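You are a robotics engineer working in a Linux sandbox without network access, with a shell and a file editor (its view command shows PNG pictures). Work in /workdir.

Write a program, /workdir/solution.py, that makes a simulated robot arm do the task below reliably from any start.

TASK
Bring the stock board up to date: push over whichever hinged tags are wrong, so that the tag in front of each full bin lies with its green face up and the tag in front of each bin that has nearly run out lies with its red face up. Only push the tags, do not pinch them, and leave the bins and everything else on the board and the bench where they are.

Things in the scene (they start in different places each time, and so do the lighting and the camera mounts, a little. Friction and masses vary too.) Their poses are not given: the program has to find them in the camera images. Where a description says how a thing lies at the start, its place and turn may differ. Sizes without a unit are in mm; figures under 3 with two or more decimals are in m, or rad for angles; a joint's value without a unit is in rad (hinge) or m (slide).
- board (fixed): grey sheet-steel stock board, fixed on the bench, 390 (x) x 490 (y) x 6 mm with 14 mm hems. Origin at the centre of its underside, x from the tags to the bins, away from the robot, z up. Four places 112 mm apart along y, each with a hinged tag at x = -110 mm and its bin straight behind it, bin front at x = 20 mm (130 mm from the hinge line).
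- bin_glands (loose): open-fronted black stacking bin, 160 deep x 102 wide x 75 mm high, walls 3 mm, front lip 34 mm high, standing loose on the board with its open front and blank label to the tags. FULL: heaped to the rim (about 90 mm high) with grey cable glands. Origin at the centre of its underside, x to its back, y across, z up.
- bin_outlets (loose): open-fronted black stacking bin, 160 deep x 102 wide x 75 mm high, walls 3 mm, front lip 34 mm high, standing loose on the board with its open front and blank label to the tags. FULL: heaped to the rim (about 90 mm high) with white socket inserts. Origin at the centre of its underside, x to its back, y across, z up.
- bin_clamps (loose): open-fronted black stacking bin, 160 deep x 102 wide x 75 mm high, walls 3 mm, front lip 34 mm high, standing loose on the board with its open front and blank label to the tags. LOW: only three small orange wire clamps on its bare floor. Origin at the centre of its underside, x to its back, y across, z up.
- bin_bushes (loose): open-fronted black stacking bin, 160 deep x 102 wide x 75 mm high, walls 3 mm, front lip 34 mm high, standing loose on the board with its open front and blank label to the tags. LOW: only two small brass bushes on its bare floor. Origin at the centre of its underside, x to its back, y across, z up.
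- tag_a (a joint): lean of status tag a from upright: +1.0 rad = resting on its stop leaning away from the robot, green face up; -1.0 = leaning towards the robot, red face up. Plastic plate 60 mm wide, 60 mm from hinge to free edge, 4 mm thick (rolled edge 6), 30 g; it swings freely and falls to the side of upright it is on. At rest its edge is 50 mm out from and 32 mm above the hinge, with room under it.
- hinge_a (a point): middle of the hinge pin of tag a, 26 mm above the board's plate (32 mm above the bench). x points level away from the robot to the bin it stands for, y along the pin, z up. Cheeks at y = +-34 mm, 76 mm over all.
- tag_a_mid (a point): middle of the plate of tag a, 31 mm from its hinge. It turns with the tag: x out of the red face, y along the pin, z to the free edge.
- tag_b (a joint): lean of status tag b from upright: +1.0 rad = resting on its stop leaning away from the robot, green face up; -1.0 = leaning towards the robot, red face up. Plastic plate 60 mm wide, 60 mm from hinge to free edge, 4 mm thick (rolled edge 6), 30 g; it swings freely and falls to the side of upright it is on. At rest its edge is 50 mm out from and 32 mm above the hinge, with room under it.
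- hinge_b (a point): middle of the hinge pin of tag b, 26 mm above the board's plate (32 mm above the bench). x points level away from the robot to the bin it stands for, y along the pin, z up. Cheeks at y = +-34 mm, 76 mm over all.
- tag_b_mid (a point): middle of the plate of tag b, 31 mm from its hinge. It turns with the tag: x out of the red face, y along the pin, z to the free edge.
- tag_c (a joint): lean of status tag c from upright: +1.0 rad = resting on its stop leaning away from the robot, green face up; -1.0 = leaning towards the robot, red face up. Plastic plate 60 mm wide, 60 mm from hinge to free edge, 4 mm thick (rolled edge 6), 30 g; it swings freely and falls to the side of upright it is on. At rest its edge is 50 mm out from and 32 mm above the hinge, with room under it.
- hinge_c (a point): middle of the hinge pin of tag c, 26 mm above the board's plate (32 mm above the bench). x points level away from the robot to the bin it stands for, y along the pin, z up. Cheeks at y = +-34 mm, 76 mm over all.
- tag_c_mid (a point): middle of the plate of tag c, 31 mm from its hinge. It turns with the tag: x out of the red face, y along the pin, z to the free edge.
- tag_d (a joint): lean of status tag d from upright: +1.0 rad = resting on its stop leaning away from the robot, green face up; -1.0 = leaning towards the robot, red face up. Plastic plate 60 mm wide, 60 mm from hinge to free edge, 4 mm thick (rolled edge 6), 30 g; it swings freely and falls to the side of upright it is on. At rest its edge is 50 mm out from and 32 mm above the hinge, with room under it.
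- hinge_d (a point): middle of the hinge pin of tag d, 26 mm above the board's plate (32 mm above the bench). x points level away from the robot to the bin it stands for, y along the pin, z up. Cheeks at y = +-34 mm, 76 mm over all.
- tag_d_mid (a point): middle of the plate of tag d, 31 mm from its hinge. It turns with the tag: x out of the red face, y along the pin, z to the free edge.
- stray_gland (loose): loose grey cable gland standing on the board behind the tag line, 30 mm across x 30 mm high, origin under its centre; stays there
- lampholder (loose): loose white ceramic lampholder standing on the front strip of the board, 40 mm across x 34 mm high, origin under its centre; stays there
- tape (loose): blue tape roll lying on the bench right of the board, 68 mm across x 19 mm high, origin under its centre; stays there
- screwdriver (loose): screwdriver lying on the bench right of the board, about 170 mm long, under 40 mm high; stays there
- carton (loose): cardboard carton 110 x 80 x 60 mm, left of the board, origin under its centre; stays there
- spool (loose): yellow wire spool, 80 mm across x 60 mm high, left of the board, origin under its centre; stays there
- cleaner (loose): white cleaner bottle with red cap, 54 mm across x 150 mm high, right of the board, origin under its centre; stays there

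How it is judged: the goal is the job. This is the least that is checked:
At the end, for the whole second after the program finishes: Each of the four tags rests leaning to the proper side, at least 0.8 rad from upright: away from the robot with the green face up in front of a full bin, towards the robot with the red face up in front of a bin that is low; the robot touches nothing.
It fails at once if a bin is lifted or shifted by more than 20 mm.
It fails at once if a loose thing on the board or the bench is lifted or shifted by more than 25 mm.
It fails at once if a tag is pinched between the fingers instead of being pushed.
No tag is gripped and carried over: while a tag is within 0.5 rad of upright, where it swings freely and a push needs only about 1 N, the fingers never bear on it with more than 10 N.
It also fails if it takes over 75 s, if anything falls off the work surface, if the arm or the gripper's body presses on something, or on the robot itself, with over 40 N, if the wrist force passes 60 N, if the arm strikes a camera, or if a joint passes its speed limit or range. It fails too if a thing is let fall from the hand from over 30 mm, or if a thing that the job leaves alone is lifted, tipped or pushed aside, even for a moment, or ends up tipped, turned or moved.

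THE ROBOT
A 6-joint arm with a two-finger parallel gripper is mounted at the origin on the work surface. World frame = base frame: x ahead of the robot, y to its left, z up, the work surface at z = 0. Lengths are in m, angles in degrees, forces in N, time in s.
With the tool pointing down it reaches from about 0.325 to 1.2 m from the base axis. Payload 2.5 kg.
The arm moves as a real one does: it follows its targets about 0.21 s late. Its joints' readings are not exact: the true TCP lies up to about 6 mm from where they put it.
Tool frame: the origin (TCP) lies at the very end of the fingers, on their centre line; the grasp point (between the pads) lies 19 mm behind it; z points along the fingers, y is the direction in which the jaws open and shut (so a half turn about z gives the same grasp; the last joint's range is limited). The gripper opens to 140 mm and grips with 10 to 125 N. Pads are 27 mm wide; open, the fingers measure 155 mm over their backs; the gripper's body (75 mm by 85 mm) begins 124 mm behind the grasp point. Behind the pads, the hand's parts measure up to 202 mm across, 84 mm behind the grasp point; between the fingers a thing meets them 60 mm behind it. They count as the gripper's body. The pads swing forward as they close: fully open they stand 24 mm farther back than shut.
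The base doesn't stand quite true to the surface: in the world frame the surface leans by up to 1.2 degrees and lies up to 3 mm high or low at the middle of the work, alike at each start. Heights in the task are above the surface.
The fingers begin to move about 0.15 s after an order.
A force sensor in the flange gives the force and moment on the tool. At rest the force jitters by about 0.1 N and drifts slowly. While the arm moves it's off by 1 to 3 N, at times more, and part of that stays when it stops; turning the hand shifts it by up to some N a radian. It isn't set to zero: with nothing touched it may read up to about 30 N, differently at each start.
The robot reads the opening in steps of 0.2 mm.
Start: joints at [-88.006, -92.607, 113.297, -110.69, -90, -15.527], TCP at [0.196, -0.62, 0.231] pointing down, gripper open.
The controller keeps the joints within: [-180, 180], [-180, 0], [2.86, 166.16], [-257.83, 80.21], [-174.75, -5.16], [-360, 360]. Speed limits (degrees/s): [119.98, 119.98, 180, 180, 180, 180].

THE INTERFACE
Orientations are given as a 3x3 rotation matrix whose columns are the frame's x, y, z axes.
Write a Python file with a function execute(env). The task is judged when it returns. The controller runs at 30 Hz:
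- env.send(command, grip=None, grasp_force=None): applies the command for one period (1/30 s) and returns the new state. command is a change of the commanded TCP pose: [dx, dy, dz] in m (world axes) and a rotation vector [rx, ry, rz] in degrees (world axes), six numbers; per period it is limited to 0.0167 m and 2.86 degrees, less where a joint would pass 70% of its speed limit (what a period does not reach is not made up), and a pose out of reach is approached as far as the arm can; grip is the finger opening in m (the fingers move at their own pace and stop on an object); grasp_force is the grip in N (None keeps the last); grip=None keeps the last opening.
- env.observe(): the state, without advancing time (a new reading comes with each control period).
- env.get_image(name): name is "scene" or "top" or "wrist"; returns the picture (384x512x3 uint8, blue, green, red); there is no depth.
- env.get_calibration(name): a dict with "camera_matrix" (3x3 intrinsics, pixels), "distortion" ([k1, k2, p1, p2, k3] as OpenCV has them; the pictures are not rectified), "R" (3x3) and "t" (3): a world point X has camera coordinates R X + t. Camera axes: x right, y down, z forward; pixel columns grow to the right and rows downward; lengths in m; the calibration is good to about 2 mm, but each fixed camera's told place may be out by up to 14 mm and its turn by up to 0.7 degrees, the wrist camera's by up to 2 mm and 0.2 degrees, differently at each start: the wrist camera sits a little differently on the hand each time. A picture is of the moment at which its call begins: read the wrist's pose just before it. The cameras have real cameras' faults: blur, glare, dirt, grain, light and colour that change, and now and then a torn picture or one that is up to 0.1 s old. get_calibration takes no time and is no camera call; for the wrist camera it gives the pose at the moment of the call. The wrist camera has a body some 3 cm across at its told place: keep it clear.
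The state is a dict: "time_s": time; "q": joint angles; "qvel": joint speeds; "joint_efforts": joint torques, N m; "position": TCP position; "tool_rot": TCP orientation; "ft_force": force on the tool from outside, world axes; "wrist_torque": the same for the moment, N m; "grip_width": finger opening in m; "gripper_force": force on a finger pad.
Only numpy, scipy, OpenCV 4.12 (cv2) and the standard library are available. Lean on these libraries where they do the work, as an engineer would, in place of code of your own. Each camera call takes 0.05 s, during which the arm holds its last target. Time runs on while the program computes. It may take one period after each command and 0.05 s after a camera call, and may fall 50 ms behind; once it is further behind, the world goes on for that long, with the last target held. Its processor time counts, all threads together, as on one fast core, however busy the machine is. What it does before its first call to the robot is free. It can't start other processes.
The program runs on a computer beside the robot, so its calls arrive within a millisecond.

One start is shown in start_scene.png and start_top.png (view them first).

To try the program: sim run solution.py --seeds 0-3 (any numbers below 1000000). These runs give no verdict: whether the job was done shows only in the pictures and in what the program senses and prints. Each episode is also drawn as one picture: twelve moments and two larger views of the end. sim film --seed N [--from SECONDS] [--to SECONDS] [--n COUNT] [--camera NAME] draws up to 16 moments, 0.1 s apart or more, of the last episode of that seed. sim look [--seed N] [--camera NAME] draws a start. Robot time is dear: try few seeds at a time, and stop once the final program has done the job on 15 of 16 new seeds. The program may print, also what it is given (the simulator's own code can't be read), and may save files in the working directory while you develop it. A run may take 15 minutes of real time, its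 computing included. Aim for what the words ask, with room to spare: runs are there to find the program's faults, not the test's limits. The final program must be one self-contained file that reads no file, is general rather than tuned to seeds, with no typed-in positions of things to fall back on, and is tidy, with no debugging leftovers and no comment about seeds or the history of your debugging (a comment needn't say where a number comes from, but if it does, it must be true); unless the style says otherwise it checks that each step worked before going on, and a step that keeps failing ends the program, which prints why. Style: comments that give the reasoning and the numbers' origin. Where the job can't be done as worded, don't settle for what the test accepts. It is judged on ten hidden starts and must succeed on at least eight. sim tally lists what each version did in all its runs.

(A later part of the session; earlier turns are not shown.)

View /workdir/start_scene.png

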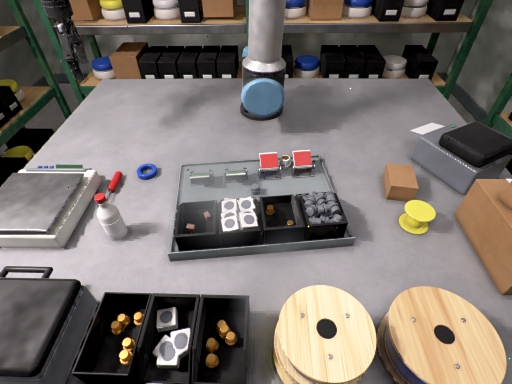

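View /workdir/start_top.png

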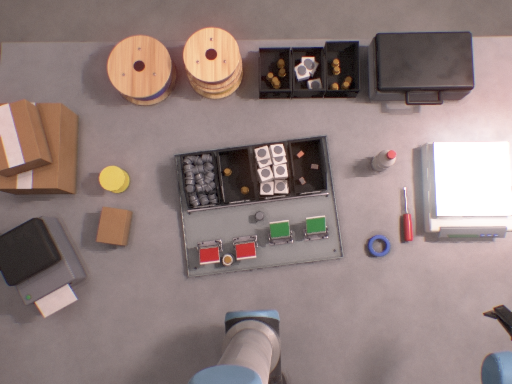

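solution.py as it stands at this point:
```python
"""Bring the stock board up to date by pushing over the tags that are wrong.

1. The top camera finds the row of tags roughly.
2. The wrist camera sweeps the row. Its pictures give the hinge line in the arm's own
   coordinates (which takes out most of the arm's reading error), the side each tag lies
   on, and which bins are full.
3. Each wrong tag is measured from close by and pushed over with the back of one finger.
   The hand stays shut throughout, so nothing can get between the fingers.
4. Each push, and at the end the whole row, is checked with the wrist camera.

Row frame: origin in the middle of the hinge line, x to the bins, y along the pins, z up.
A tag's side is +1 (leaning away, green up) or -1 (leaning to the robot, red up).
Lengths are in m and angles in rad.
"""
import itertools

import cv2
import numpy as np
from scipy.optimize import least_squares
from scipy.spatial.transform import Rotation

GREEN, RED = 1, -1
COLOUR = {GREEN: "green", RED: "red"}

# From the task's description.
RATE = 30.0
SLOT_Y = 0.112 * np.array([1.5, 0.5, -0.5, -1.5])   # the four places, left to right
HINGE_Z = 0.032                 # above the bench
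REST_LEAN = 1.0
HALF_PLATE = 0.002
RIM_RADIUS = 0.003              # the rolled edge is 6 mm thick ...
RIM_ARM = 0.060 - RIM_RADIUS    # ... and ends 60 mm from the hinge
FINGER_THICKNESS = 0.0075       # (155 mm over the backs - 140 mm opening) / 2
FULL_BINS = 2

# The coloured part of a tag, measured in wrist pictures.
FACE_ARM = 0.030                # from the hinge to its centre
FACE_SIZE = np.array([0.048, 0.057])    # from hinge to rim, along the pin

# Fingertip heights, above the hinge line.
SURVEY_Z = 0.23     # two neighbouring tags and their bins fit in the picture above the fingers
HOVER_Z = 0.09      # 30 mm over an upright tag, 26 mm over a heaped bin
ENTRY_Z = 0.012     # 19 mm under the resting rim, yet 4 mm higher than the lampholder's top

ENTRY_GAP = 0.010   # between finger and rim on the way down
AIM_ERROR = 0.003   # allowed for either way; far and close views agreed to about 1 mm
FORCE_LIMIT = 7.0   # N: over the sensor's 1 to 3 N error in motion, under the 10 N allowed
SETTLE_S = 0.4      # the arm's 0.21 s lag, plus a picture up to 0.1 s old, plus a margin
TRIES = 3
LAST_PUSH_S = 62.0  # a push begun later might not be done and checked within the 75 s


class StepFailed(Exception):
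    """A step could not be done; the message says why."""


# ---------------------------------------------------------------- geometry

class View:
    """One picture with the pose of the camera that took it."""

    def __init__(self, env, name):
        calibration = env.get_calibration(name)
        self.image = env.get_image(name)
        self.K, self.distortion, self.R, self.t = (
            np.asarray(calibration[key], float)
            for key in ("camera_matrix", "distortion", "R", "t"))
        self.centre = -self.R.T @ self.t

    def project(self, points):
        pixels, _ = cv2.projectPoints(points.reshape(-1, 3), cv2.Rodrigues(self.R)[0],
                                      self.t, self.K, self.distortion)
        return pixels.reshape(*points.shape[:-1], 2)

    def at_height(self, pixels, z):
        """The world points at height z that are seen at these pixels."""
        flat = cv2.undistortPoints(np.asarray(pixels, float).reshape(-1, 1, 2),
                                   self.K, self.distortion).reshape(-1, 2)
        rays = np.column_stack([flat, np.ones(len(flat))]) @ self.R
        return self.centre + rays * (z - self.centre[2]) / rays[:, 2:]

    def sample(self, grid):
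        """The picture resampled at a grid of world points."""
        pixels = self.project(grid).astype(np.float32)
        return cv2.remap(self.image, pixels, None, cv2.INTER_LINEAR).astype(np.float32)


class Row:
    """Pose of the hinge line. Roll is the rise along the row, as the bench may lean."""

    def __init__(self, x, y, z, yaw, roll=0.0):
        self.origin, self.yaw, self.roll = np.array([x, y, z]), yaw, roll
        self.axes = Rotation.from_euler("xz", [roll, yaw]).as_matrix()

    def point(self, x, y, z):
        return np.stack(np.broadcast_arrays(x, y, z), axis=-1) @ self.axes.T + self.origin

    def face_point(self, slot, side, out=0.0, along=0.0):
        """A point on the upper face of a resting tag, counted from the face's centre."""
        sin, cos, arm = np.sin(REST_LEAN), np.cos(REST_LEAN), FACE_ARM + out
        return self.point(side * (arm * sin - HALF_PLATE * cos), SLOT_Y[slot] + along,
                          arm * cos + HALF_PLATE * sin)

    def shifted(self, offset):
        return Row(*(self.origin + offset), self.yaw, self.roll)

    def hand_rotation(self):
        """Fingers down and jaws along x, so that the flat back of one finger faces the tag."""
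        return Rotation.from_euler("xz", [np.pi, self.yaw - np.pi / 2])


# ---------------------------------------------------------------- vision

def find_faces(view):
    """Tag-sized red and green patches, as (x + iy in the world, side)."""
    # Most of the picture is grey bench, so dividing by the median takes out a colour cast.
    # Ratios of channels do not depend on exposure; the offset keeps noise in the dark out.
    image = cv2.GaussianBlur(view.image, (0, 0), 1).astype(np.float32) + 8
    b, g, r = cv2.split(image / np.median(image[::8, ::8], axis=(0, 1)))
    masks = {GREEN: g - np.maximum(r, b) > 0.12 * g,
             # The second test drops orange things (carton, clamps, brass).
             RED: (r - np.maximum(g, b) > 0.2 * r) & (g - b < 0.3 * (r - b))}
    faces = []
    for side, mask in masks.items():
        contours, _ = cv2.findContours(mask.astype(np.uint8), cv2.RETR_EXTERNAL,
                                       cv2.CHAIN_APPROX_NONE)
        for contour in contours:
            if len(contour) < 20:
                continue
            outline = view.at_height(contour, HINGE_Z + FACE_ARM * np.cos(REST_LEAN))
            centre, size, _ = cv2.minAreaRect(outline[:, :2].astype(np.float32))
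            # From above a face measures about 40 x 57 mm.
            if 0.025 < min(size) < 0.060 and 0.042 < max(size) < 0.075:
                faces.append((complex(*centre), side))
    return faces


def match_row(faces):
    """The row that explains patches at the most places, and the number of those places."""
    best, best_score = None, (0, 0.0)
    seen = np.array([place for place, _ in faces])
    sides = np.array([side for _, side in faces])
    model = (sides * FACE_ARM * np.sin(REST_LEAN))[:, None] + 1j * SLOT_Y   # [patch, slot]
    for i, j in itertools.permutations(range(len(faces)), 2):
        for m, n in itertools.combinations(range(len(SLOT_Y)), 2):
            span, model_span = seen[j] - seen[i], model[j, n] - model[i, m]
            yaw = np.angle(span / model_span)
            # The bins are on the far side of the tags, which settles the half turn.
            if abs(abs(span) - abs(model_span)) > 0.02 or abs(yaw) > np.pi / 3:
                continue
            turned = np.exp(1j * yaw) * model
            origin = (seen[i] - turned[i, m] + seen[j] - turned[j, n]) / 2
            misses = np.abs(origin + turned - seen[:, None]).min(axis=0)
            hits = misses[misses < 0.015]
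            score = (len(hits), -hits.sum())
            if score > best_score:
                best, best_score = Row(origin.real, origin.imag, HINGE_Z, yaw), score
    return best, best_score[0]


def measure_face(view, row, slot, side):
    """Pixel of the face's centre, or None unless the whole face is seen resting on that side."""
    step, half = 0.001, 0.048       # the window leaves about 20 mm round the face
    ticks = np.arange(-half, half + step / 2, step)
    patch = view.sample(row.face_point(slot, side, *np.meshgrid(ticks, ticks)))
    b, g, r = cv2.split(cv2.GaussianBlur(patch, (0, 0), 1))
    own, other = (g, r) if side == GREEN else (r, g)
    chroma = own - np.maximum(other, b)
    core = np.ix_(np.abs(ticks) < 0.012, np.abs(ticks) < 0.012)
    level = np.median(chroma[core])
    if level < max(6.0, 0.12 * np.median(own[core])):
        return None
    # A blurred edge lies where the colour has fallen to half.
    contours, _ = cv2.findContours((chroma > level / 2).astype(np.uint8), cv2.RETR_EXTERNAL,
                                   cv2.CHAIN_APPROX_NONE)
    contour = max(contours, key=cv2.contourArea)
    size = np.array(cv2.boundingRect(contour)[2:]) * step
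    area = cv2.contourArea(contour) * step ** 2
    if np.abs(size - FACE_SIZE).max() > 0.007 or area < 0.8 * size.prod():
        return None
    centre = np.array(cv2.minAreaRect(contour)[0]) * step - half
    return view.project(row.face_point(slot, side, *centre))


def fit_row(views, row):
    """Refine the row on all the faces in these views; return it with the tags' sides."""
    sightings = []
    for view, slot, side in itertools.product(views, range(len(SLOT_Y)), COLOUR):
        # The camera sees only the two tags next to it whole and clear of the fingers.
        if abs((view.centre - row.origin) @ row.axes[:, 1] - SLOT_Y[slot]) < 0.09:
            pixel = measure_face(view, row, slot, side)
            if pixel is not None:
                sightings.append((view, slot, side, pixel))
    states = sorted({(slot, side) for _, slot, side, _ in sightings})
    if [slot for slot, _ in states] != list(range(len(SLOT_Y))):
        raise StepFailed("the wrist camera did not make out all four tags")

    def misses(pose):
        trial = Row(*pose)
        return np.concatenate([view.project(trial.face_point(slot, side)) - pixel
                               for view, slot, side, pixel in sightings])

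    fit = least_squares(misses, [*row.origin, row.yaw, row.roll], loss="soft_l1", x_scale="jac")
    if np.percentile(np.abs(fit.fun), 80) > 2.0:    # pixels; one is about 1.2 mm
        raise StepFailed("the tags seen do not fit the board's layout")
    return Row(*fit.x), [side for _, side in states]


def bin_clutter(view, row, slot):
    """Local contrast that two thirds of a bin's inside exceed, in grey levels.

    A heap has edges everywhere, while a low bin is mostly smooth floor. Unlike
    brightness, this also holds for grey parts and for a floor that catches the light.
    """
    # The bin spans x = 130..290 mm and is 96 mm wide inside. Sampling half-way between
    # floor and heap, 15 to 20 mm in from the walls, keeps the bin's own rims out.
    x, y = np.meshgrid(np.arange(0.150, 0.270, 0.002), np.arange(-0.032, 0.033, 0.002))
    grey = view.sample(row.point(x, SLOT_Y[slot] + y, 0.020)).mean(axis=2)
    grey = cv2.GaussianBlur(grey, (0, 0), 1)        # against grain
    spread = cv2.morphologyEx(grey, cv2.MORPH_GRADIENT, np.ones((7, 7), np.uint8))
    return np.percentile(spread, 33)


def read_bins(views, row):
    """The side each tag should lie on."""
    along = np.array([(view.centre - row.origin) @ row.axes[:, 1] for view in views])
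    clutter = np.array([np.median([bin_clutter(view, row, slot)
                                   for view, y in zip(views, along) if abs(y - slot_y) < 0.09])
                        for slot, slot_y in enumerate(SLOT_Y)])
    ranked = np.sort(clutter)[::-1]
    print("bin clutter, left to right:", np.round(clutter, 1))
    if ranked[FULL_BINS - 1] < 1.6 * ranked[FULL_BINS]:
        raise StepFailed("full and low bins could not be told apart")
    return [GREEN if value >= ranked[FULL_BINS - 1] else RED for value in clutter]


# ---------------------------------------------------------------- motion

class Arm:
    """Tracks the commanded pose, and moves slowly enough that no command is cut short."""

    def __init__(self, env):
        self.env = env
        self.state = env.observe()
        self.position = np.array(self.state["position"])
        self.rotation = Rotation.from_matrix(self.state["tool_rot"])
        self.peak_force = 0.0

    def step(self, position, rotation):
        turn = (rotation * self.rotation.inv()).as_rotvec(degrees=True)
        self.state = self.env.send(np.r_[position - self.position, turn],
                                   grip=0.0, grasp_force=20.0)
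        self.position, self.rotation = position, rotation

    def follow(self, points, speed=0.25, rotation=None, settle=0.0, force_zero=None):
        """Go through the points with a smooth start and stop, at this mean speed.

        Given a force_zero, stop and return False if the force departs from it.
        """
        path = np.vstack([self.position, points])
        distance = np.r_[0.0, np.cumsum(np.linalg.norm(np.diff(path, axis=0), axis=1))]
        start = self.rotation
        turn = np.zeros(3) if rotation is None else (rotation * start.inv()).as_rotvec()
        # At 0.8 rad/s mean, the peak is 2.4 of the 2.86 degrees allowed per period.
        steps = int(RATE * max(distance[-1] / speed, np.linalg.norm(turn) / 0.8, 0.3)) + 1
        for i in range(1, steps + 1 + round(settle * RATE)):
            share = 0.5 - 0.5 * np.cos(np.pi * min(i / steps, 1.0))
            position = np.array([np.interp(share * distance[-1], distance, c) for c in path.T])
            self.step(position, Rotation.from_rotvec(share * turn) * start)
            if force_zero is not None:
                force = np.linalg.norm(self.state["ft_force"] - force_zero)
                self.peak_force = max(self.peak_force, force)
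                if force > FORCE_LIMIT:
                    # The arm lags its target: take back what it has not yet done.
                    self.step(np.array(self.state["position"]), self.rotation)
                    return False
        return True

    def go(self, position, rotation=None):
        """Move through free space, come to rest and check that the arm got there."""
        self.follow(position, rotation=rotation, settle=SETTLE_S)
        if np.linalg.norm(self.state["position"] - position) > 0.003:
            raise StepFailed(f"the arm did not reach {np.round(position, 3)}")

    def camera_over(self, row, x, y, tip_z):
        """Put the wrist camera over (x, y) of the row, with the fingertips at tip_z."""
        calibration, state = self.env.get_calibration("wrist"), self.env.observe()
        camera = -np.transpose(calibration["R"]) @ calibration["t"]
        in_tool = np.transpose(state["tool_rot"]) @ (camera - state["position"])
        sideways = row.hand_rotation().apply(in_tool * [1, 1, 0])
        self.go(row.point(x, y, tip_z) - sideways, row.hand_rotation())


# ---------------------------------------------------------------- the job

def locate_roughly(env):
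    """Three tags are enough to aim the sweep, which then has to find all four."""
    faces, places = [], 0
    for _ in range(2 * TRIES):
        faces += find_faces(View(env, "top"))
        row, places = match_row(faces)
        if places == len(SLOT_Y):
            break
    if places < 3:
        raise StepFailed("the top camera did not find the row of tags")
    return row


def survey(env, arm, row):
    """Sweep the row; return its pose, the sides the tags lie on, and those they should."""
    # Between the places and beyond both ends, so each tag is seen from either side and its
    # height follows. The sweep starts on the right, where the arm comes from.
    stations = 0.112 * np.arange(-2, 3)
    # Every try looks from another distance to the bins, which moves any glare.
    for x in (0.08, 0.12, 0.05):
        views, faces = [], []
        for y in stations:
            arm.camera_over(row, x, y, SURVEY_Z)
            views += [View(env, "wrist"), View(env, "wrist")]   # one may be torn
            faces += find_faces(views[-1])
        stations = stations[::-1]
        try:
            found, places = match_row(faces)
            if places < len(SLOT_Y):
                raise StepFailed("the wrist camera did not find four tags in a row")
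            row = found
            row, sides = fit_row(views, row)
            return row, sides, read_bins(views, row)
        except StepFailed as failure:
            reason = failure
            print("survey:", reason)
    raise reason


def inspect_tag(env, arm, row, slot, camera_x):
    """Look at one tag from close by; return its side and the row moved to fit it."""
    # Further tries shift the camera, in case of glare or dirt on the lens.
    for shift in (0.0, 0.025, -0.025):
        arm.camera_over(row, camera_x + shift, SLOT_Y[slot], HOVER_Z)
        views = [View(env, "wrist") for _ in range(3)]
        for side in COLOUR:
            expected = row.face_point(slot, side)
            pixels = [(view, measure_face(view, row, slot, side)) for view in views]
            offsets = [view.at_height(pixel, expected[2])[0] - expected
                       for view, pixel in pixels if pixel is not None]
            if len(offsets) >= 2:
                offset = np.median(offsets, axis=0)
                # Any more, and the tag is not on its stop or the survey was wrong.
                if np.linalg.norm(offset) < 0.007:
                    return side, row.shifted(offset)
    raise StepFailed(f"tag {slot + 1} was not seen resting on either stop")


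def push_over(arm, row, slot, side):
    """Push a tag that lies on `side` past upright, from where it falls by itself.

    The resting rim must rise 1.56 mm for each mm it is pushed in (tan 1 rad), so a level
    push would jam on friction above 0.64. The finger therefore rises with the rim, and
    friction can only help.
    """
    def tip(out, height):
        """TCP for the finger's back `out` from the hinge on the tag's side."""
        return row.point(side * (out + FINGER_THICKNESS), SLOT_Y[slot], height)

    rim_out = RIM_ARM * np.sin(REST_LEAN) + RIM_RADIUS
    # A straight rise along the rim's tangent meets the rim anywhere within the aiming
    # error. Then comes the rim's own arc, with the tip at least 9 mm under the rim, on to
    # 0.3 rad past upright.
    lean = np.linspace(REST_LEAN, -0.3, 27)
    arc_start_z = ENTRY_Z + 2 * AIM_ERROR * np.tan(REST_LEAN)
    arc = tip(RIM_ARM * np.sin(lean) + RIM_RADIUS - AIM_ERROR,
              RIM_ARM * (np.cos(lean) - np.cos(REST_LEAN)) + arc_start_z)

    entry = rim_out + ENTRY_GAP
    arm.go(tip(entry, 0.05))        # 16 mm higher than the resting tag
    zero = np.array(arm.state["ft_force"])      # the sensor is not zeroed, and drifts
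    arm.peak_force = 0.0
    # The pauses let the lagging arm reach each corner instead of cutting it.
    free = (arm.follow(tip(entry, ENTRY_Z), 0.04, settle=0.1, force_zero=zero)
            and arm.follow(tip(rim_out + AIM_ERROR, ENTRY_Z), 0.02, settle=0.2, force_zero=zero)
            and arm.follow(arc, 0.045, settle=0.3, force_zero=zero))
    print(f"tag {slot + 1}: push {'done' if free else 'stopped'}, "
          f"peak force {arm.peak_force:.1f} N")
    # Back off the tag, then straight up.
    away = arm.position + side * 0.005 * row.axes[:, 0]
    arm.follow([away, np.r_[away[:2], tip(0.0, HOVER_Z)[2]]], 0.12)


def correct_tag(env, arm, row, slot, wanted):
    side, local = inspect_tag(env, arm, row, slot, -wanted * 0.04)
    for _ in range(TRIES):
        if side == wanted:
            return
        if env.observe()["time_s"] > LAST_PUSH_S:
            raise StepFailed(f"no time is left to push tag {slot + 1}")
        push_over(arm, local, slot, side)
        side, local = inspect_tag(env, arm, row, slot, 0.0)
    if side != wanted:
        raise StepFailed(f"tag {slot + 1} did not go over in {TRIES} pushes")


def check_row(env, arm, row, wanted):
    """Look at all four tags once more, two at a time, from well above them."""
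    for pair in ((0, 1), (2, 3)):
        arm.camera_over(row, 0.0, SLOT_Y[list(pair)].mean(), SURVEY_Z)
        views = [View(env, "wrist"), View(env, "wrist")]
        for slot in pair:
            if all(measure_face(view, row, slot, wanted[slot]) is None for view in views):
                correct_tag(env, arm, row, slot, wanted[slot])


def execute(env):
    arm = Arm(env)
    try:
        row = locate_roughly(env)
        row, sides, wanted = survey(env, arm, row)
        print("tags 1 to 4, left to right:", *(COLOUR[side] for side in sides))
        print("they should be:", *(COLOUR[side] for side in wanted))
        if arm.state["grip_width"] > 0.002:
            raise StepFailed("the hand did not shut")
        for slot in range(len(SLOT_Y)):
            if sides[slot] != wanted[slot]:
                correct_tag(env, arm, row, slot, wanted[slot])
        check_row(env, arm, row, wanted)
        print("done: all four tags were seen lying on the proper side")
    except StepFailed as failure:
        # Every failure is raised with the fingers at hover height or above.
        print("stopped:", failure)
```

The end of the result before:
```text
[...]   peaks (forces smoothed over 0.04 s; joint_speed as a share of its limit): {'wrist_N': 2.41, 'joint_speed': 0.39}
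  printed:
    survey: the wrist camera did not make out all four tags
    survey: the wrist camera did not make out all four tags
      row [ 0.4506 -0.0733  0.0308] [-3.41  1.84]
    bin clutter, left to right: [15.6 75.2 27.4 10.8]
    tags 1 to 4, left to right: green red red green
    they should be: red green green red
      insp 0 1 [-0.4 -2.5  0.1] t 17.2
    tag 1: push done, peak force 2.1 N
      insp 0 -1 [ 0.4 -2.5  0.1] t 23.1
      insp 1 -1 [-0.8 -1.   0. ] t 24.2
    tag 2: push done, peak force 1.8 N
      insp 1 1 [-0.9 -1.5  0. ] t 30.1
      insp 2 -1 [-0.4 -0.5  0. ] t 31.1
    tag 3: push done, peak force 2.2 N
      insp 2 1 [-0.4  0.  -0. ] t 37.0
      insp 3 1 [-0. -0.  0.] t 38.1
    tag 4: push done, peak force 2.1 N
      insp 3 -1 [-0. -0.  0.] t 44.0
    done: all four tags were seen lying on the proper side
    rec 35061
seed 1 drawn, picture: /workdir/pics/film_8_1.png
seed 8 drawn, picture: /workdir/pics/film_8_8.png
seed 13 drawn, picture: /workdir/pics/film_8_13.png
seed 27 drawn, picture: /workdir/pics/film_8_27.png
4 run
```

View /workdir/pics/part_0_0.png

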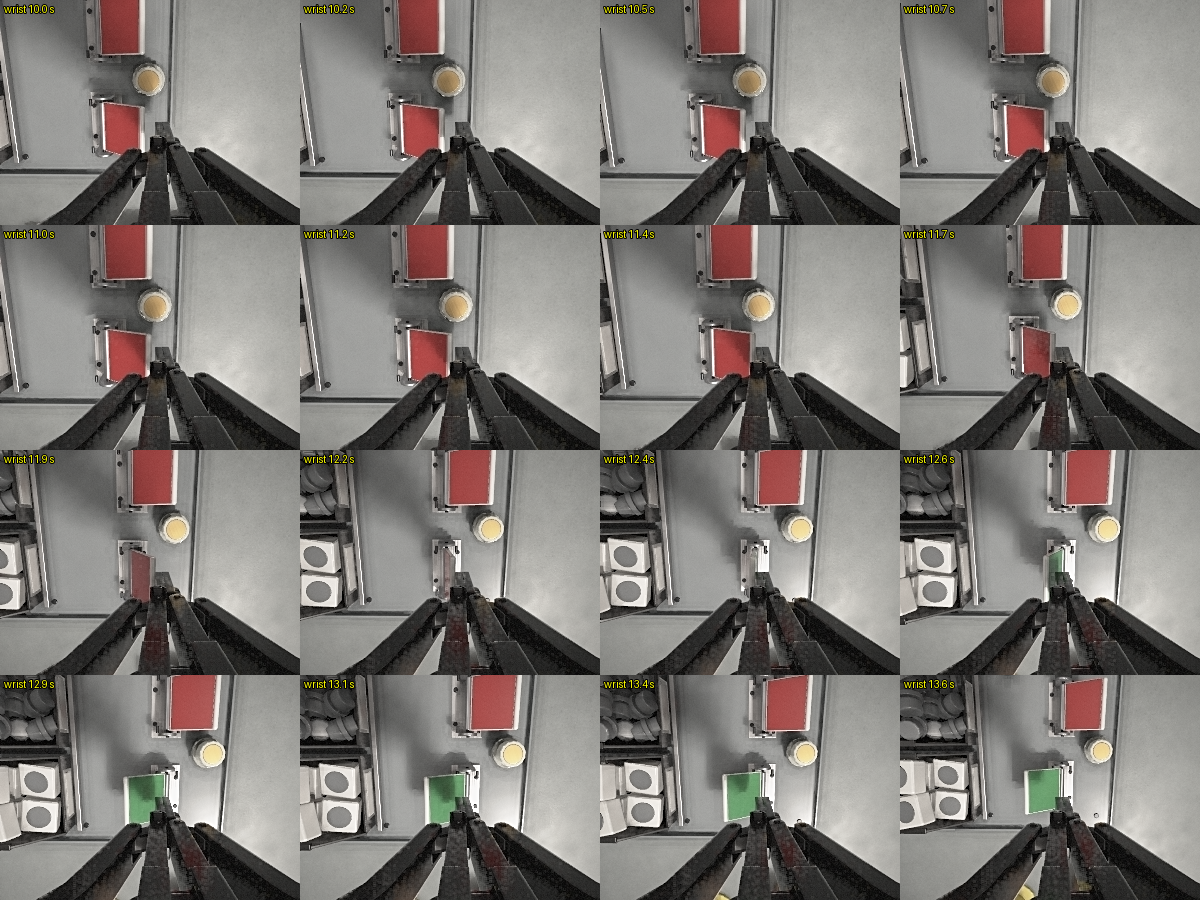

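```bash
cd /workdir; cat > dev/an.py <<'E'
import sys;sys.path.insert(0,'.')
from solution import *
import pickle,glob
class E:
    def __init__(s,r): s.r=r
    def get_image(s,n): return s.r[1]
    def get_calibration(s,n): return s.r[2]
def load(k):
    im,log=pickle.load(open(f'dev/r_{k}.pk','rb')); return [View(E(r),'wrist') for r in im if r[0]=='wrist'],log
E
python3 - <<'E'
exec(open('dev/an.py').read())
V,_=load(35061)
L=[v.image for v in V[0:30:2]]
cv2.imwrite('dev/a.png',np.vstack([np.hstack([i[:240,60:460] for i in L[j:j+5]]) for j in (0,5,10)]))
for k in (66297,16695,3794,35346,35061):
    V,_=load(k); S=V[:10]; row,n=match_row(sum([find_faces(v) for v in S[1::2]],[])); print(k,n,row.origin,row.yaw)
    for v in S:
        o=[]
        for slot in range(4):
          if abs((v.centre - row.origin) @ row.axes[:, 1] - SLOT_Y[slot]) < 0.09:
            for sd in COLOUR:
                p=measure_face(v,row,slot,sd)
                if p is not None:
                    e=row.face_point(slot,sd); o.append((slot,sd,((v.at_height(p,e[2])[0]-e)@row.axes*1e3)[:2].round(1).tolist()))
        print('  ',o)
E
```

View /workdir/dev/a.png

```text
66297 4 [0.44262244 0.07476445 0.032     ] -0.17808084452194792
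   [(3, 1, [1.1, 1.6])]
   [(3, 1, [1.5, 1.6])]
   [(2, 1, [-0.0, 1.0]), (3, 1, [0.8, 2.4])]
   [(2, 1, [-0.0, 0.5]), (3, 1, [0.8, 2.4])]
   [(1, -1, [-0.0, -0.5]), (2, 1, [-0.0, 1.5])]
   [(1, -1, [0.0, -0.5]), (2, 1, [0.0, 1.5])]
   [(0, -1, [-0.5, -1.5]), (1, -1, [0.5, 0.5])]
   [(0, -1, [-0.5, -1.5]), (1, -1, [0.5, 0.5])]
   [(0, -1, [0.5, -0.5])]
   [(0, -1, [0.0, 0.0])]
16695 4 [ 0.45842245 -0.00219318  0.032     ] 0.1700595535773165
   [(3, -1, [1.4, 0.9])]
   [(3, -1, [1.0, 0.9])]
   [(2, 1, [1.2, 0.1]), (3, -1, [1.0, 2.1])]
   [(2, 1, [1.2, 0.6]), (3, -1, [1.0, 2.1])]
   [(1, 1, [1.6, -0.4]), (2, 1, [0.8, 1.4])]
   [(1, 1, [1.6, -0.4]), (2, 1, [1.2, 1.4])]
   [(0, -1, [2.4, -1.1]), (1, 1, [1.2, 0.4])]
   [(0, -1, [2.4, -1.1]), (1, 1, [1.2, 0.4])]
   [(0, -1, [2.4, -0.8])]
   [(0, -1, [2.4, -0.8])]
3794 4 [0.42957948 0.08358301 0.032     ] 0.10897671058511536
   [(3, -1, [1.0, 0.9])]
   [(3, -1, [1.0, 0.9])]
   [(2, 1, [0.4, 0.0]), (3, -1, [0.5, 1.5])]
   [(2, 1, [0.8, 0.1]), (3, -1, [0.5, 2.0])]
   [(1, -1, [1.0, -0.9]), (2, 1, [-0.4, 0.5])]
   [(1, -1, [1.0, -0.7]), (2, 1, [-0.4, 0.5])]
   [(0, 1, [0.4, -2.0]), (1, -1, [0.5, -0.5])]
   [(0, 1, [0.8, -2.4]), (1, -1, [0.5, -0.5])]
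   [(0, 1, [-0.0, -1.5])]
   [(0, 1, [-0.0, -2.0])]
35346 4 [0.47968544 0.13255408 0.032     ] -0.07812967011435269
   [(3, -1, [0.5, 2.0])]
   [(3, -1, [-0.0, 2.0])]
   [(2, -1, [1.0, 0.9]), (3, -1, [-0.5, 2.5])]
   [(2, -1, [1.0, 0.9]), (3, -1, [-0.5, 2.5])]
   [(1, 1, [0.7, 0.1]), (2, -1, [0.5, 1.5])]
   [(1, 1, [0.7, 0.1]), (2, -1, [0.5, 1.5])]
   [(0, 1, [1.5, -0.9]), (1, 1, [0.7, 0.4])]
   [(0, 1, [1.5, -0.9]), (1, 1, [0.7, 0.4])]
   [(0, 1, [1.9, -0.2])]
   [(0, 1, [1.9, -0.2])]
35061 4 [ 0.45075149 -0.07226606  0.032     ] -0.06243128391366942
   [(3, 1, [0.8, -1.4])]
   [(3, 1, [1.1, -1.4])]
   [(3, 1, [0.4, -0.5])]
   [(3, 1, [0.4, -0.5])]
   [(1, -1, [0.5, -1.0])]
   [(1, -1, [0.5, -0.5])]
   [(0, 1, [-0.4, -4.0])]
   [(0, 1, [-0.8, -3.6])]
   [(0, 1, [-0.8, -2.9])]
   [(0, 1, [-0.4, -3.0])]
```

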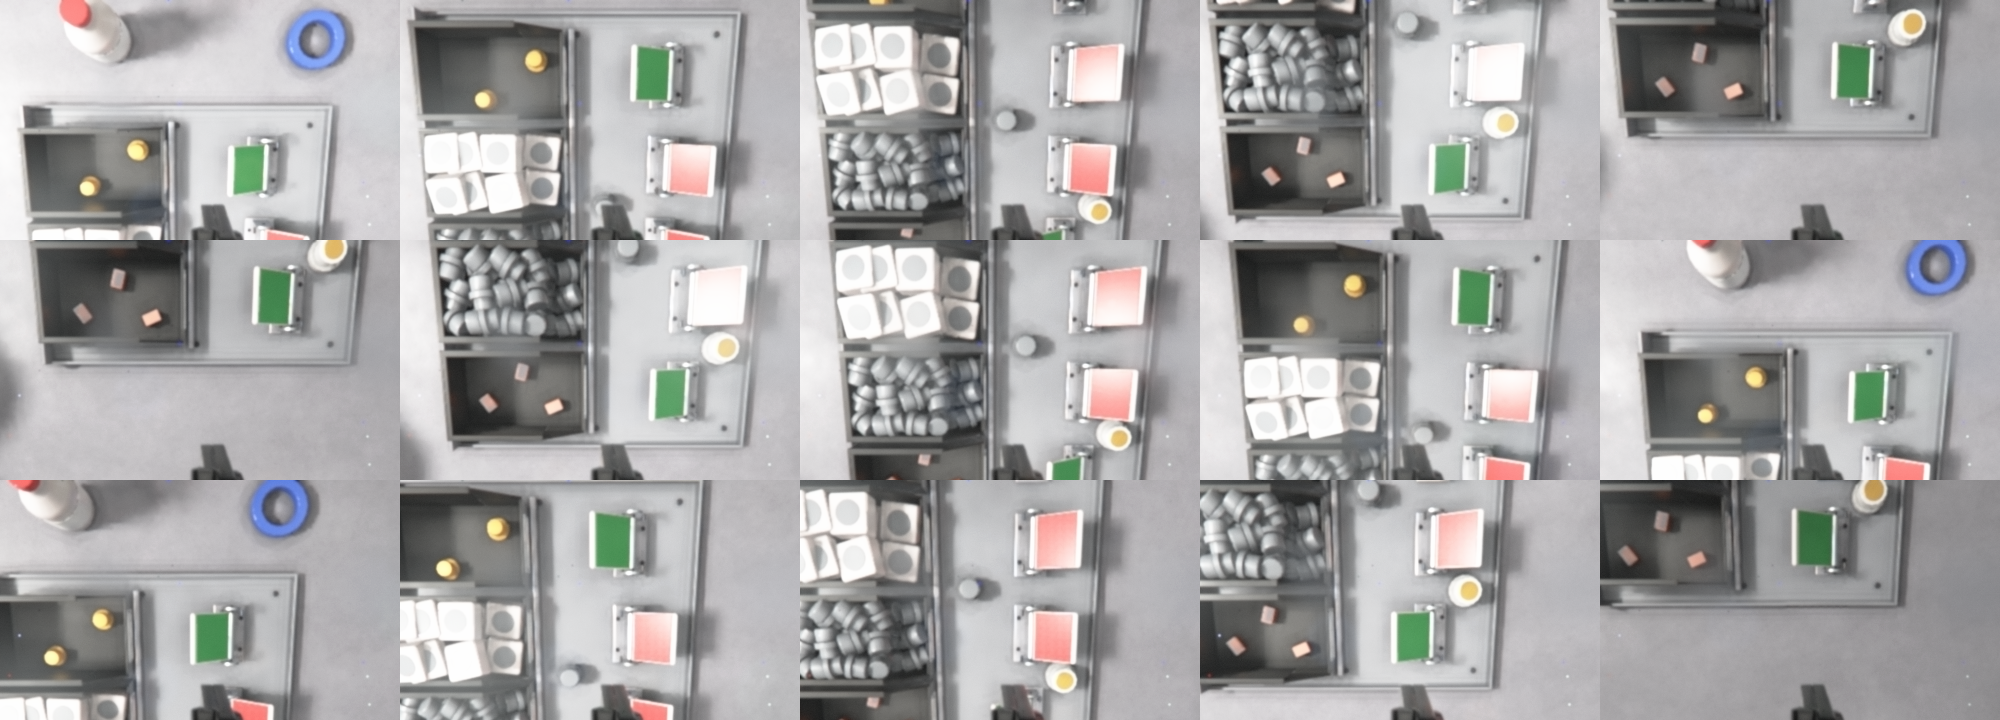

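```bash
cd /workdir; python3 - <<'E'
import re
s=open('solution.py').read()
def rep(a,b):
    global s
    assert s.count(a)==1,a
    s=s.replace(a,b)
def between(a,b,new):
    global s
    i=s.index(a); j=s.index(b,i); s=s[:i]+new+s[j:]
rep('''    """Pose of the hinge line. Roll is the rise along the row, as the bench may lean."""

    def __init__(self, x, y, z, yaw, roll=0.0):
        self.origin, self.yaw, self.roll = np.array([x, y, z]), yaw, roll
        self.axes = Rotation.from_euler("xz", [roll, yaw]).as_matrix()
''','''    """Pose of the hinge line, taken as level.

    The bench's lean of at most 1.2 degrees moves an end tag by 3.5 mm, which the push allows.
    """

    def __init__(self, x, y, z, yaw):
        self.origin, self.yaw = np.array([x, y, z]), yaw
        self.axes = Rotation.from_euler("z", yaw).as_matrix()
''')
rep("self.yaw, self.roll)\n","self.yaw)\n")
rep('''    def shifted(self''','''    def y_of(self, view):
        return (view.centre - self.origin) @ self.axes[:, 1]

    def views_of(self, slot, views):
        """The survey views near enough to show this place whole and clear of the fingers."""
        return [view for view in views if abs(self.y_of(view) - SLOT_Y[slot]) < 0.08]

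    def shifted(self''')
between("    if level < max(6.0","def fit_row",'''    if level < max(6.0, 0.08 * np.median(own[core])):
        return None
    # A blurred edge lies where the colour has fallen to half. Glare bleaches one end of a
    # face more than the other, and then only a lower threshold gives the whole outline.
    for share in (0.5, 0.25):
        contours, _ = cv2.findContours((chroma > share * level).astype(np.uint8),
                                       cv2.RETR_EXTERNAL, cv2.CHAIN_APPROX_NONE)
        contour = max(contours, key=cv2.contourArea)
        size = np.array(cv2.boundingRect(contour)[2:]) * step
        area = cv2.contourArea(contour) * step ** 2
        if np.abs(size - FACE_SIZE).max() < 0.0065 and area > 0.8 * size.prod():
            centre = np.array(cv2.minAreaRect(contour)[0]) * step - half
            return view.project(row.face_point(slot, side, *centre))
    return None


''')
between("    for view, slot, side in itertools.product","    states =",'''    for slot, side in itertools.product(range(len(SLOT_Y)), COLOUR):
        for view in row.views_of(slot, views):
            pixel = measure_face(view, row, slot, side)
            if pixel is not None:
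                sightings.append((view, slot, side, pixel))
''')
between("    def misses(pose)","    if np.percentile(np.abs",'''    # The arm's readings misjudge its travel along the row by about 1 %, which would put the
    # tags 4 mm off in height. With that stretch left free, the height comes from the known
    # spacing of two tags in one picture. The last term keeps the stretch small if glare
    # has left no such pair.
    def misses(unknowns):
        trial, stretch = Row(*unknowns[:4]), unknowns[4]
        errors = [view.project(trial.face_point(slot, side, along=stretch * row.y_of(view)))
                  - pixel for view, slot, side, pixel in sightings]
        return np.append(errors, stretch / 0.02)

    fit = least_squares(misses, [*row.origin, row.yaw, 0.0], loss="soft_l1", x_scale="jac")
''')
rep("Row(*fit.x), [","Row(*fit.x[:4]), [")
between("def bin_clutter","# ------",'''def bin_fullness(view, row, slot):
    """Brightness times local contrast over a bin's inside, as their geometric mean.

    A low bin is mostly dark, smooth floor. Brightness alone could be fooled by a floor that
    catches the light, and contrast alone by white parts that are overexposed.
    """
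    # The bin spans x = 130..290 mm and is 96 mm wide inside. Sampling half-way between
    # floor and heap, 15 to 20 mm in from the walls, keeps the bin's own rims out.
    x, y = np.meshgrid(np.arange(0.150, 0.270, 0.002), np.arange(-0.032, 0.033, 0.002))
    grey = view.sample(row.point(x, SLOT_Y[slot] + y, 0.020)).mean(axis=2)
    grey = cv2.GaussianBlur(grey, (0, 0), 1)        # against grain
    contrast = cv2.morphologyEx(grey, cv2.MORPH_GRADIENT, np.ones((7, 7), np.uint8))
    # Low percentiles pass over the few parts left in a low bin.
    return np.sqrt(np.median(grey) * np.percentile(contrast, 33))


def read_bins(views, row):
    """The side each tag should lie on."""
    fullness = [np.median([bin_fullness(view, row, slot) for view in row.views_of(slot, views)])
                for slot in range(len(SLOT_Y))]
    print("bin fullness, left to right:", *(f"{value:.0f}" for value in fullness))
    least_full, fullest_low = sorted(fullness, reverse=True)[FULL_BINS - 1:FULL_BINS + 1]
    if least_full < 1.4 * fullest_low:
        raise StepFailed("full and low bins could not be told apart")
    return [GREEN if value >= least_full else RED for value in fullness]


''')
rep('''    # Every try looks from another distance to the bins, which moves any glare.
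    for x in (0.08, 0.12, 0.05):
        views, faces = [], []
''','''    views, faces = [], []
    # Glare can bleach a face from one direction, so further sweeps add views from others.
    for x in (0.08, 0.0, 0.16):
''')
rep('''            row = found
            row, sides = fit_row(views, row)
''','''            row, sides = fit_row(views, found)
''')
rep("def inspect_tag(env, arm, row, slot, camera_x):","def inspect_tag(env, arm, row, slot):")
rep('''    # Further tries shift the camera, in case of glare or dirt on the lens.
    for shift in (0.0, 0.025, -0.025):
        arm.camera_over(row, camera_x + shift, SLOT_Y[slot], HOVER_Z)''','''    # From straight above first, where a height error matters least; then from other
    # directions, in case of glare or dirt on the lens.
    for x, y in ((0.0, 0.0), (0.09, 0.03), (-0.04, -0.03), (0.09, -0.03), (-0.04, 0.03)):
        arm.camera_over(row, x, SLOT_Y[slot] + y, HOVER_Z)''')
rep("slot, -wanted * 0.04)","slot)"); rep("row, slot, 0.0)","row, slot)")
rep('''                force = np.linalg.norm(self.state["ft_force"] - force_zero)
''','''                force = max(np.linalg.norm(self.state["ft_force"] - force_zero),
                            self.state["gripper_force"])
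''')
open('solution.py','w').write(s)
w=open('dev/wrap.py').read().replace("slot,x)","slot)").replace(",r2.roll","")
open('dev/wrap.py','w').write(w)
E
python3 - <<'E'
exec(open('dev/an.py').read())
for k,a,b in ((66297,0,10),(16695,0,10),(3794,0,10),(35346,0,10),(35061,0,10),(35061,10,20),(35061,20,30),(35061,0,20)):
    V,_=load(k); S=V[a:b]; row,n=match_row(sum([find_faces(v) for v in S[1::2]],[]))
    try:
        print(k,n,end=' '); r,sd=fit_row(S,row); print(r.origin.round(4),np.degrees(r.yaw).round(2),sd); read_bins(S,r)
    except StepFailed as e: print(e)
E
cat solution.py > devrun.py; cat >> devrun.py <<'E'

def execute(env):
    arm=Arm(env); row,sides,wanted=survey(env,arm,locate_roughly(env)); print(row.origin)
    for slot in (0,3):
        arm.go(row.point(0.085,SLOT_Y[slot],HOVER_Z)); arm.go(row.point(0.085,SLOT_Y[slot],-0.014))
        z=np.array(arm.state['ft_force'])
        for i in range(200):
            arm.step(arm.position-[0,0,.00012],arm.rotation)
            if arm.state['gripper_force']>0.3 or (arm.state['ft_force']-z)[2]>3: break
        print(slot,'hinge z by touch',arm.state['position'][2]+.026,arm.state['gripper_force'],arm.state['ft_force']-z)
        arm.step(arm.position+[0,0,.002],arm.rotation); arm.go(row.point(0.085,SLOT_Y[slot],HOVER_Z))
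E
sim run devrun.py --seeds 1
```

```text
66297 4 [0.4415 0.0756 0.0248] -9.86 [-1, -1, 1, 1]
bin fullness, left to right: 112 94 35 39
16695 4 [ 0.4588 -0.0019  0.0258] 9.54 [-1, 1, 1, -1]
bin fullness, left to right: 7 45 9 32
3794 4 [0.4289 0.0833 0.0259] 6.21 [1, -1, 1, -1]
bin fullness, left to right: 26 94 30 109
35346 4 [0.4793 0.1333 0.0268] -4.88 [1, 1, -1, -1]
bin fullness, left to right: 117 28 89 29
35061 4 the wrist camera did not make out all four tags
35061 4 the wrist camera did not make out all four tags
35061 4 [ 0.4502 -0.074   0.0273] -3.3 [1, -1, -1, 1]
bin fullness, left to right: 41 98 80 34
35061 4 the wrist camera did not make out all four tags
seed 1: ran (21.31 s, 0.09 s of it while the program computed)
  peaks (forces smoothed over 0.04 s; joint_speed as a share of its limit): {'wrist_N': 13.56, 'joint_speed': 0.34}
  printed:
    bin fullness, left to right: 7 45 9 32
    [ 0.45879814 -0.00195984  0.02578024]
    0 hinge z by touch 0.025328350479805962 3.2695326712564565 [-2.62763251  0.41961494  8.85359656]
    3 hinge z by touch 0.027934686544898082 0.622892057181705 [ 0.03785278 -0.9327331   0.89997156]
seed 1 drawn, picture: /workdir/pics/film_9_1.png
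1 run
```

```bash
cd /workdir; sed -i 's/far and close views agreed to about 1 mm/far and close views agree within 2 mm/' solution.py; cat solution.py dev/wrap.py > devrun.py; sim run devrun.py --seeds 27; sed -n 45,260p solution.py; awk 'length>100' solution.py
```

```text
seed 27: ran (45.17 s, 0.32 s of it while the program computed)
  peaks (forces smoothed over 0.04 s; joint_speed as a share of its limit): {'wrist_N': 2.34, 'joint_speed': 0.4}
  printed:
    survey: the wrist camera did not make out all four tags
      row [ 0.4501 -0.074   0.0268] [-3.33]
    bin fullness, left to right: 41 98 79 36
    tags 1 to 4, left to right: green red red green
    they should be: red green green red
      insp 0 1 [-0.4 -2.   0. ] t 13.7
    tag 1: push done, peak force 2.1 N
      insp 0 -1 [ 0.4 -2.   0. ] t 19.7
      insp 1 -1 [ 0.4 -1.   0. ] t 20.8
    tag 2: push done, peak force 2.1 N
      insp 1 1 [-0.4 -1.   0. ] t 26.7
      insp 2 -1 [0.4 0.  0. ] t 27.7
    tag 3: push done, peak force 1.8 N
      insp 2 1 [-0. -0.  0.] t 33.7
      insp 3 1 [-0.   0.5  0. ] t 34.7
    tag 4: push done, peak force 1.9 N
      insp 3 -1 [-0.   0.5  0. ] t 40.7
    done: all four tags were seen lying on the proper side
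    rec 35061
seed 27 drawn, picture: /workdir/pics/film_10_27.png
1 run
ENTRY_GAP = 0.010   # between finger and rim on the way down
AIM_ERROR = 0.003   # allowed for either way; far and close views agree within 2 mm
FORCE_LIMIT = 7.0   # N: over the sensor's 1 to 3 N error in motion, under the 10 N allowed
SETTLE_S = 0.4      # the arm's 0.21 s lag, plus a picture up to 0.1 s old, plus a margin
TRIES = 3
LAST_PUSH_S = 62.0  # a push begun later might not be done and checked within the 75 s


class StepFailed(Exception):
    """A step could not be done; the message says why."""


# ---------------------------------------------------------------- geometry

class View:
    """One picture with the pose of the camera that took it."""

    def __init__(self, env, name):
        calibration = env.get_calibration(name)
        self.image = env.get_image(name)
        self.K, self.distortion, self.R, self.t = (
            np.asarray(calibration[key], float)
            for key in ("camera_matrix", "distortion", "R", "t"))
        self.centre = -self.R.T @ self.t

    def project(self, points):
        pixels, _ = cv2.projectPoints(points.reshape(-1, 3), cv2.Rodrigues(self.R)[0],
                                      self.t, self.K, self.distortion)
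        return pixels.reshape(*points.shape[:-1], 2)

    def at_height(self, pixels, z):
        """The world points at height z that are seen at these pixels."""
        flat = cv2.undistortPoints(np.asarray(pixels, float).reshape(-1, 1, 2),
                                   self.K, self.distortion).reshape(-1, 2)
        rays = np.column_stack([flat, np.ones(len(flat))]) @ self.R
        return self.centre + rays * (z - self.centre[2]) / rays[:, 2:]

    def sample(self, grid):
        """The picture resampled at a grid of world points."""
        pixels = self.project(grid).astype(np.float32)
        return cv2.remap(self.image, pixels, None, cv2.INTER_LINEAR).astype(np.float32)


class Row:
    """Pose of the hinge line, taken as level.

    The bench's lean of at most 1.2 degrees moves an end tag by 3.5 mm, which the push allows.
    """

    def __init__(self, x, y, z, yaw):
        self.origin, self.yaw = np.array([x, y, z]), yaw
        self.axes = Rotation.from_euler("z", yaw).as_matrix()

    def point(self, x, y, z):
        return np.stack(np.broadcast_arrays(x, y, z), axis=-1) @ self.axes.T + self.origin

    def face_point(self, slot, side, out=0.0, along=0.0):
        """A point on the upper face of a resting tag, counted from the face's centre."""
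        sin, cos, arm = np.sin(REST_LEAN), np.cos(REST_LEAN), FACE_ARM + out
        return self.point(side * (arm * sin - HALF_PLATE * cos), SLOT_Y[slot] + along,
                          arm * cos + HALF_PLATE * sin)

    def y_of(self, view):
        return (view.centre - self.origin) @ self.axes[:, 1]

    def views_of(self, slot, views):
        """The survey views near enough to show this place whole and clear of the fingers."""
        return [view for view in views if abs(self.y_of(view) - SLOT_Y[slot]) < 0.08]

    def shifted(self, offset):
        return Row(*(self.origin + offset), self.yaw)

    def hand_rotation(self):
        """Fingers down and jaws along x, so that the flat back of one finger faces the tag."""
        return Rotation.from_euler("xz", [np.pi, self.yaw - np.pi / 2])


# ---------------------------------------------------------------- vision

def find_faces(view):
    """Tag-sized red and green patches, as (x + iy in the world, side)."""
    # Most of the picture is grey bench, so dividing by the median takes out a colour cast.
    # Ratios of channels do not depend on exposure; the offset keeps noise in the dark out.
    image = cv2.GaussianBlur(view.image, (0, 0), 1).astype(np.float32) + 8
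    b, g, r = cv2.split(image / np.median(image[::8, ::8], axis=(0, 1)))
    masks = {GREEN: g - np.maximum(r, b) > 0.12 * g,
             # The second test drops orange things (carton, clamps, brass).
             RED: (r - np.maximum(g, b) > 0.2 * r) & (g - b < 0.3 * (r - b))}
    faces = []
    for side, mask in masks.items():
        contours, _ = cv2.findContours(mask.astype(np.uint8), cv2.RETR_EXTERNAL,
                                       cv2.CHAIN_APPROX_NONE)
        for contour in contours:
            if len(contour) < 20:
                continue
            outline = view.at_height(contour, HINGE_Z + FACE_ARM * np.cos(REST_LEAN))
            centre, size, _ = cv2.minAreaRect(outline[:, :2].astype(np.float32))
            # From above a face measures about 40 x 57 mm.
            if 0.025 < min(size) < 0.060 and 0.042 < max(size) < 0.075:
                faces.append((complex(*centre), side))
    return faces


def match_row(faces):
    """The row that explains patches at the most places, and the number of those places."""
    best, best_score = None, (0, 0.0)
    seen = np.array([place for place, _ in faces])
    sides = np.array([side for _, side in faces])
    model = (sides * FACE_ARM * np.sin(REST_LEAN))[:, None] + 1j * SLOT_Y   # [patch, slot]
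    for i, j in itertools.permutations(range(len(faces)), 2):
        for m, n in itertools.combinations(range(len(SLOT_Y)), 2):
            span, model_span = seen[j] - seen[i], model[j, n] - model[i, m]
            yaw = np.angle(span / model_span)
            # The bins are on the far side of the tags, which settles the half turn.
            if abs(abs(span) - abs(model_span)) > 0.02 or abs(yaw) > np.pi / 3:
                continue
            turned = np.exp(1j * yaw) * model
            origin = (seen[i] - turned[i, m] + seen[j] - turned[j, n]) / 2
            misses = np.abs(origin + turned - seen[:, None]).min(axis=0)
            hits = misses[misses < 0.015]
            score = (len(hits), -hits.sum())
            if score > best_score:
                best, best_score = Row(origin.real, origin.imag, HINGE_Z, yaw), score
    return best, best_score[0]


def measure_face(view, row, slot, side):
    """Pixel of the face's centre, or None unless the whole face is seen resting on that side."""
    step, half = 0.001, 0.048       # the window leaves about 20 mm round the face
    ticks = np.arange(-half, half + step / 2, step)
    patch = view.sample(row.face_point(slot, side, *np.meshgrid(ticks, ticks)))
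    b, g, r = cv2.split(cv2.GaussianBlur(patch, (0, 0), 1))
    own, other = (g, r) if side == GREEN else (r, g)
    chroma = own - np.maximum(other, b)
    core = np.ix_(np.abs(ticks) < 0.012, np.abs(ticks) < 0.012)
    level = np.median(chroma[core])
    if level < max(6.0, 0.08 * np.median(own[core])):
        return None
    # A blurred edge lies where the colour has fallen to half. Glare bleaches one end of a
    # face more than the other, and then only a lower threshold gives the whole outline.
    for share in (0.5, 0.25):
        contours, _ = cv2.findContours((chroma > share * level).astype(np.uint8),
                                       cv2.RETR_EXTERNAL, cv2.CHAIN_APPROX_NONE)
        contour = max(contours, key=cv2.contourArea)
        size = np.array(cv2.boundingRect(contour)[2:]) * step
        area = cv2.contourArea(contour) * step ** 2
        if np.abs(size - FACE_SIZE).max() < 0.0065 and area > 0.8 * size.prod():
            centre = np.array(cv2.minAreaRect(contour)[0]) * step - half
            return view.project(row.face_point(slot, side, *centre))
    return None


def fit_row(views, row):
    """Refine the row on all the faces in these views; return it with the tags' sides."""
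    sightings = []
    for slot, side in itertools.product(range(len(SLOT_Y)), COLOUR):
        for view in row.views_of(slot, views):
            pixel = measure_face(view, row, slot, side)
            if pixel is not None:
                sightings.append((view, slot, side, pixel))
    states = sorted({(slot, side) for _, slot, side, _ in sightings})
    if [slot for slot, _ in states] != list(range(len(SLOT_Y))):
        raise StepFailed("the wrist camera did not make out all four tags")

    # The arm's readings misjudge its travel along the row by about 1 %, which would put the
    # tags 4 mm off in height. With that stretch left free, the height comes from the known
    # spacing of two tags in one picture. The last term keeps the stretch small if glare
    # has left no such pair.
    def misses(unknowns):
        trial, stretch = Row(*unknowns[:4]), unknowns[4]
        errors = [view.project(trial.face_point(slot, side, along=stretch * row.y_of(view)))
                  - pixel for view, slot, side, pixel in sightings]
        return np.append(errors, stretch / 0.02)

    fit = least_squares(misses, [*row.origin, row.yaw, 0.0], loss="soft_l1", x_scale="jac")
    if np.percentile(np.abs(fit.fun), 80) > 2.0:    # pixels; one is about 1.2 mm
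        raise StepFailed("the tags seen do not fit the board's layout")
    return Row(*fit.x[:4]), [side for _, side in states]


def bin_fullness(view, row, slot):
    """Brightness times local contrast over a bin's inside, as their geometric mean.

    A low bin is mostly dark, smooth floor. Brightness alone could be fooled by a floor that
    catches the light, and contrast alone by white parts that are overexposed.
    """
    # The bin spans x = 130..290 mm and is 96 mm wide inside. Sampling half-way between
    # floor and heap, 15 to 20 mm in from the walls, keeps the bin's own rims out.
    x, y = np.meshgrid(np.arange(0.150, 0.270, 0.002), np.arange(-0.032, 0.033, 0.002))
    grey = view.sample(row.point(x, SLOT_Y[slot] + y, 0.020)).mean(axis=2)
    grey = cv2.GaussianBlur(grey, (0, 0), 1)        # against grain
    contrast = cv2.morphologyEx(grey, cv2.MORPH_GRADIENT, np.ones((7, 7), np.uint8))
    # Low percentiles pass over the few parts left in a low bin.
    return np.sqrt(np.median(grey) * np.percentile(contrast, 33))


def read_bins(views, row):
    """The side each tag should lie on."""
    fullness = [np.median([bin_fullness(view, row, slot) for view in row.views_of(slot, views)])
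                for slot in range(len(SLOT_Y))]
    print("bin fullness, left to right:", *(f"{value:.0f}" for value in fullness))
    least_full, fullest_low = sorted(fullness, reverse=True)[FULL_BINS - 1:FULL_BINS + 1]
    if least_full < 1.4 * fullest_low:
        raise StepFailed("full and low bins could not be told apart")
    return [GREEN if value >= least_full else RED for value in fullness]


# ---------------------------------------------------------------- motion

class Arm:
    """Tracks the commanded pose, and moves slowly enough that no command is cut short."""

    def __init__(self, env):
        self.env = env
        self.state = env.observe()
        self.position = np.array(self.state["position"])
```

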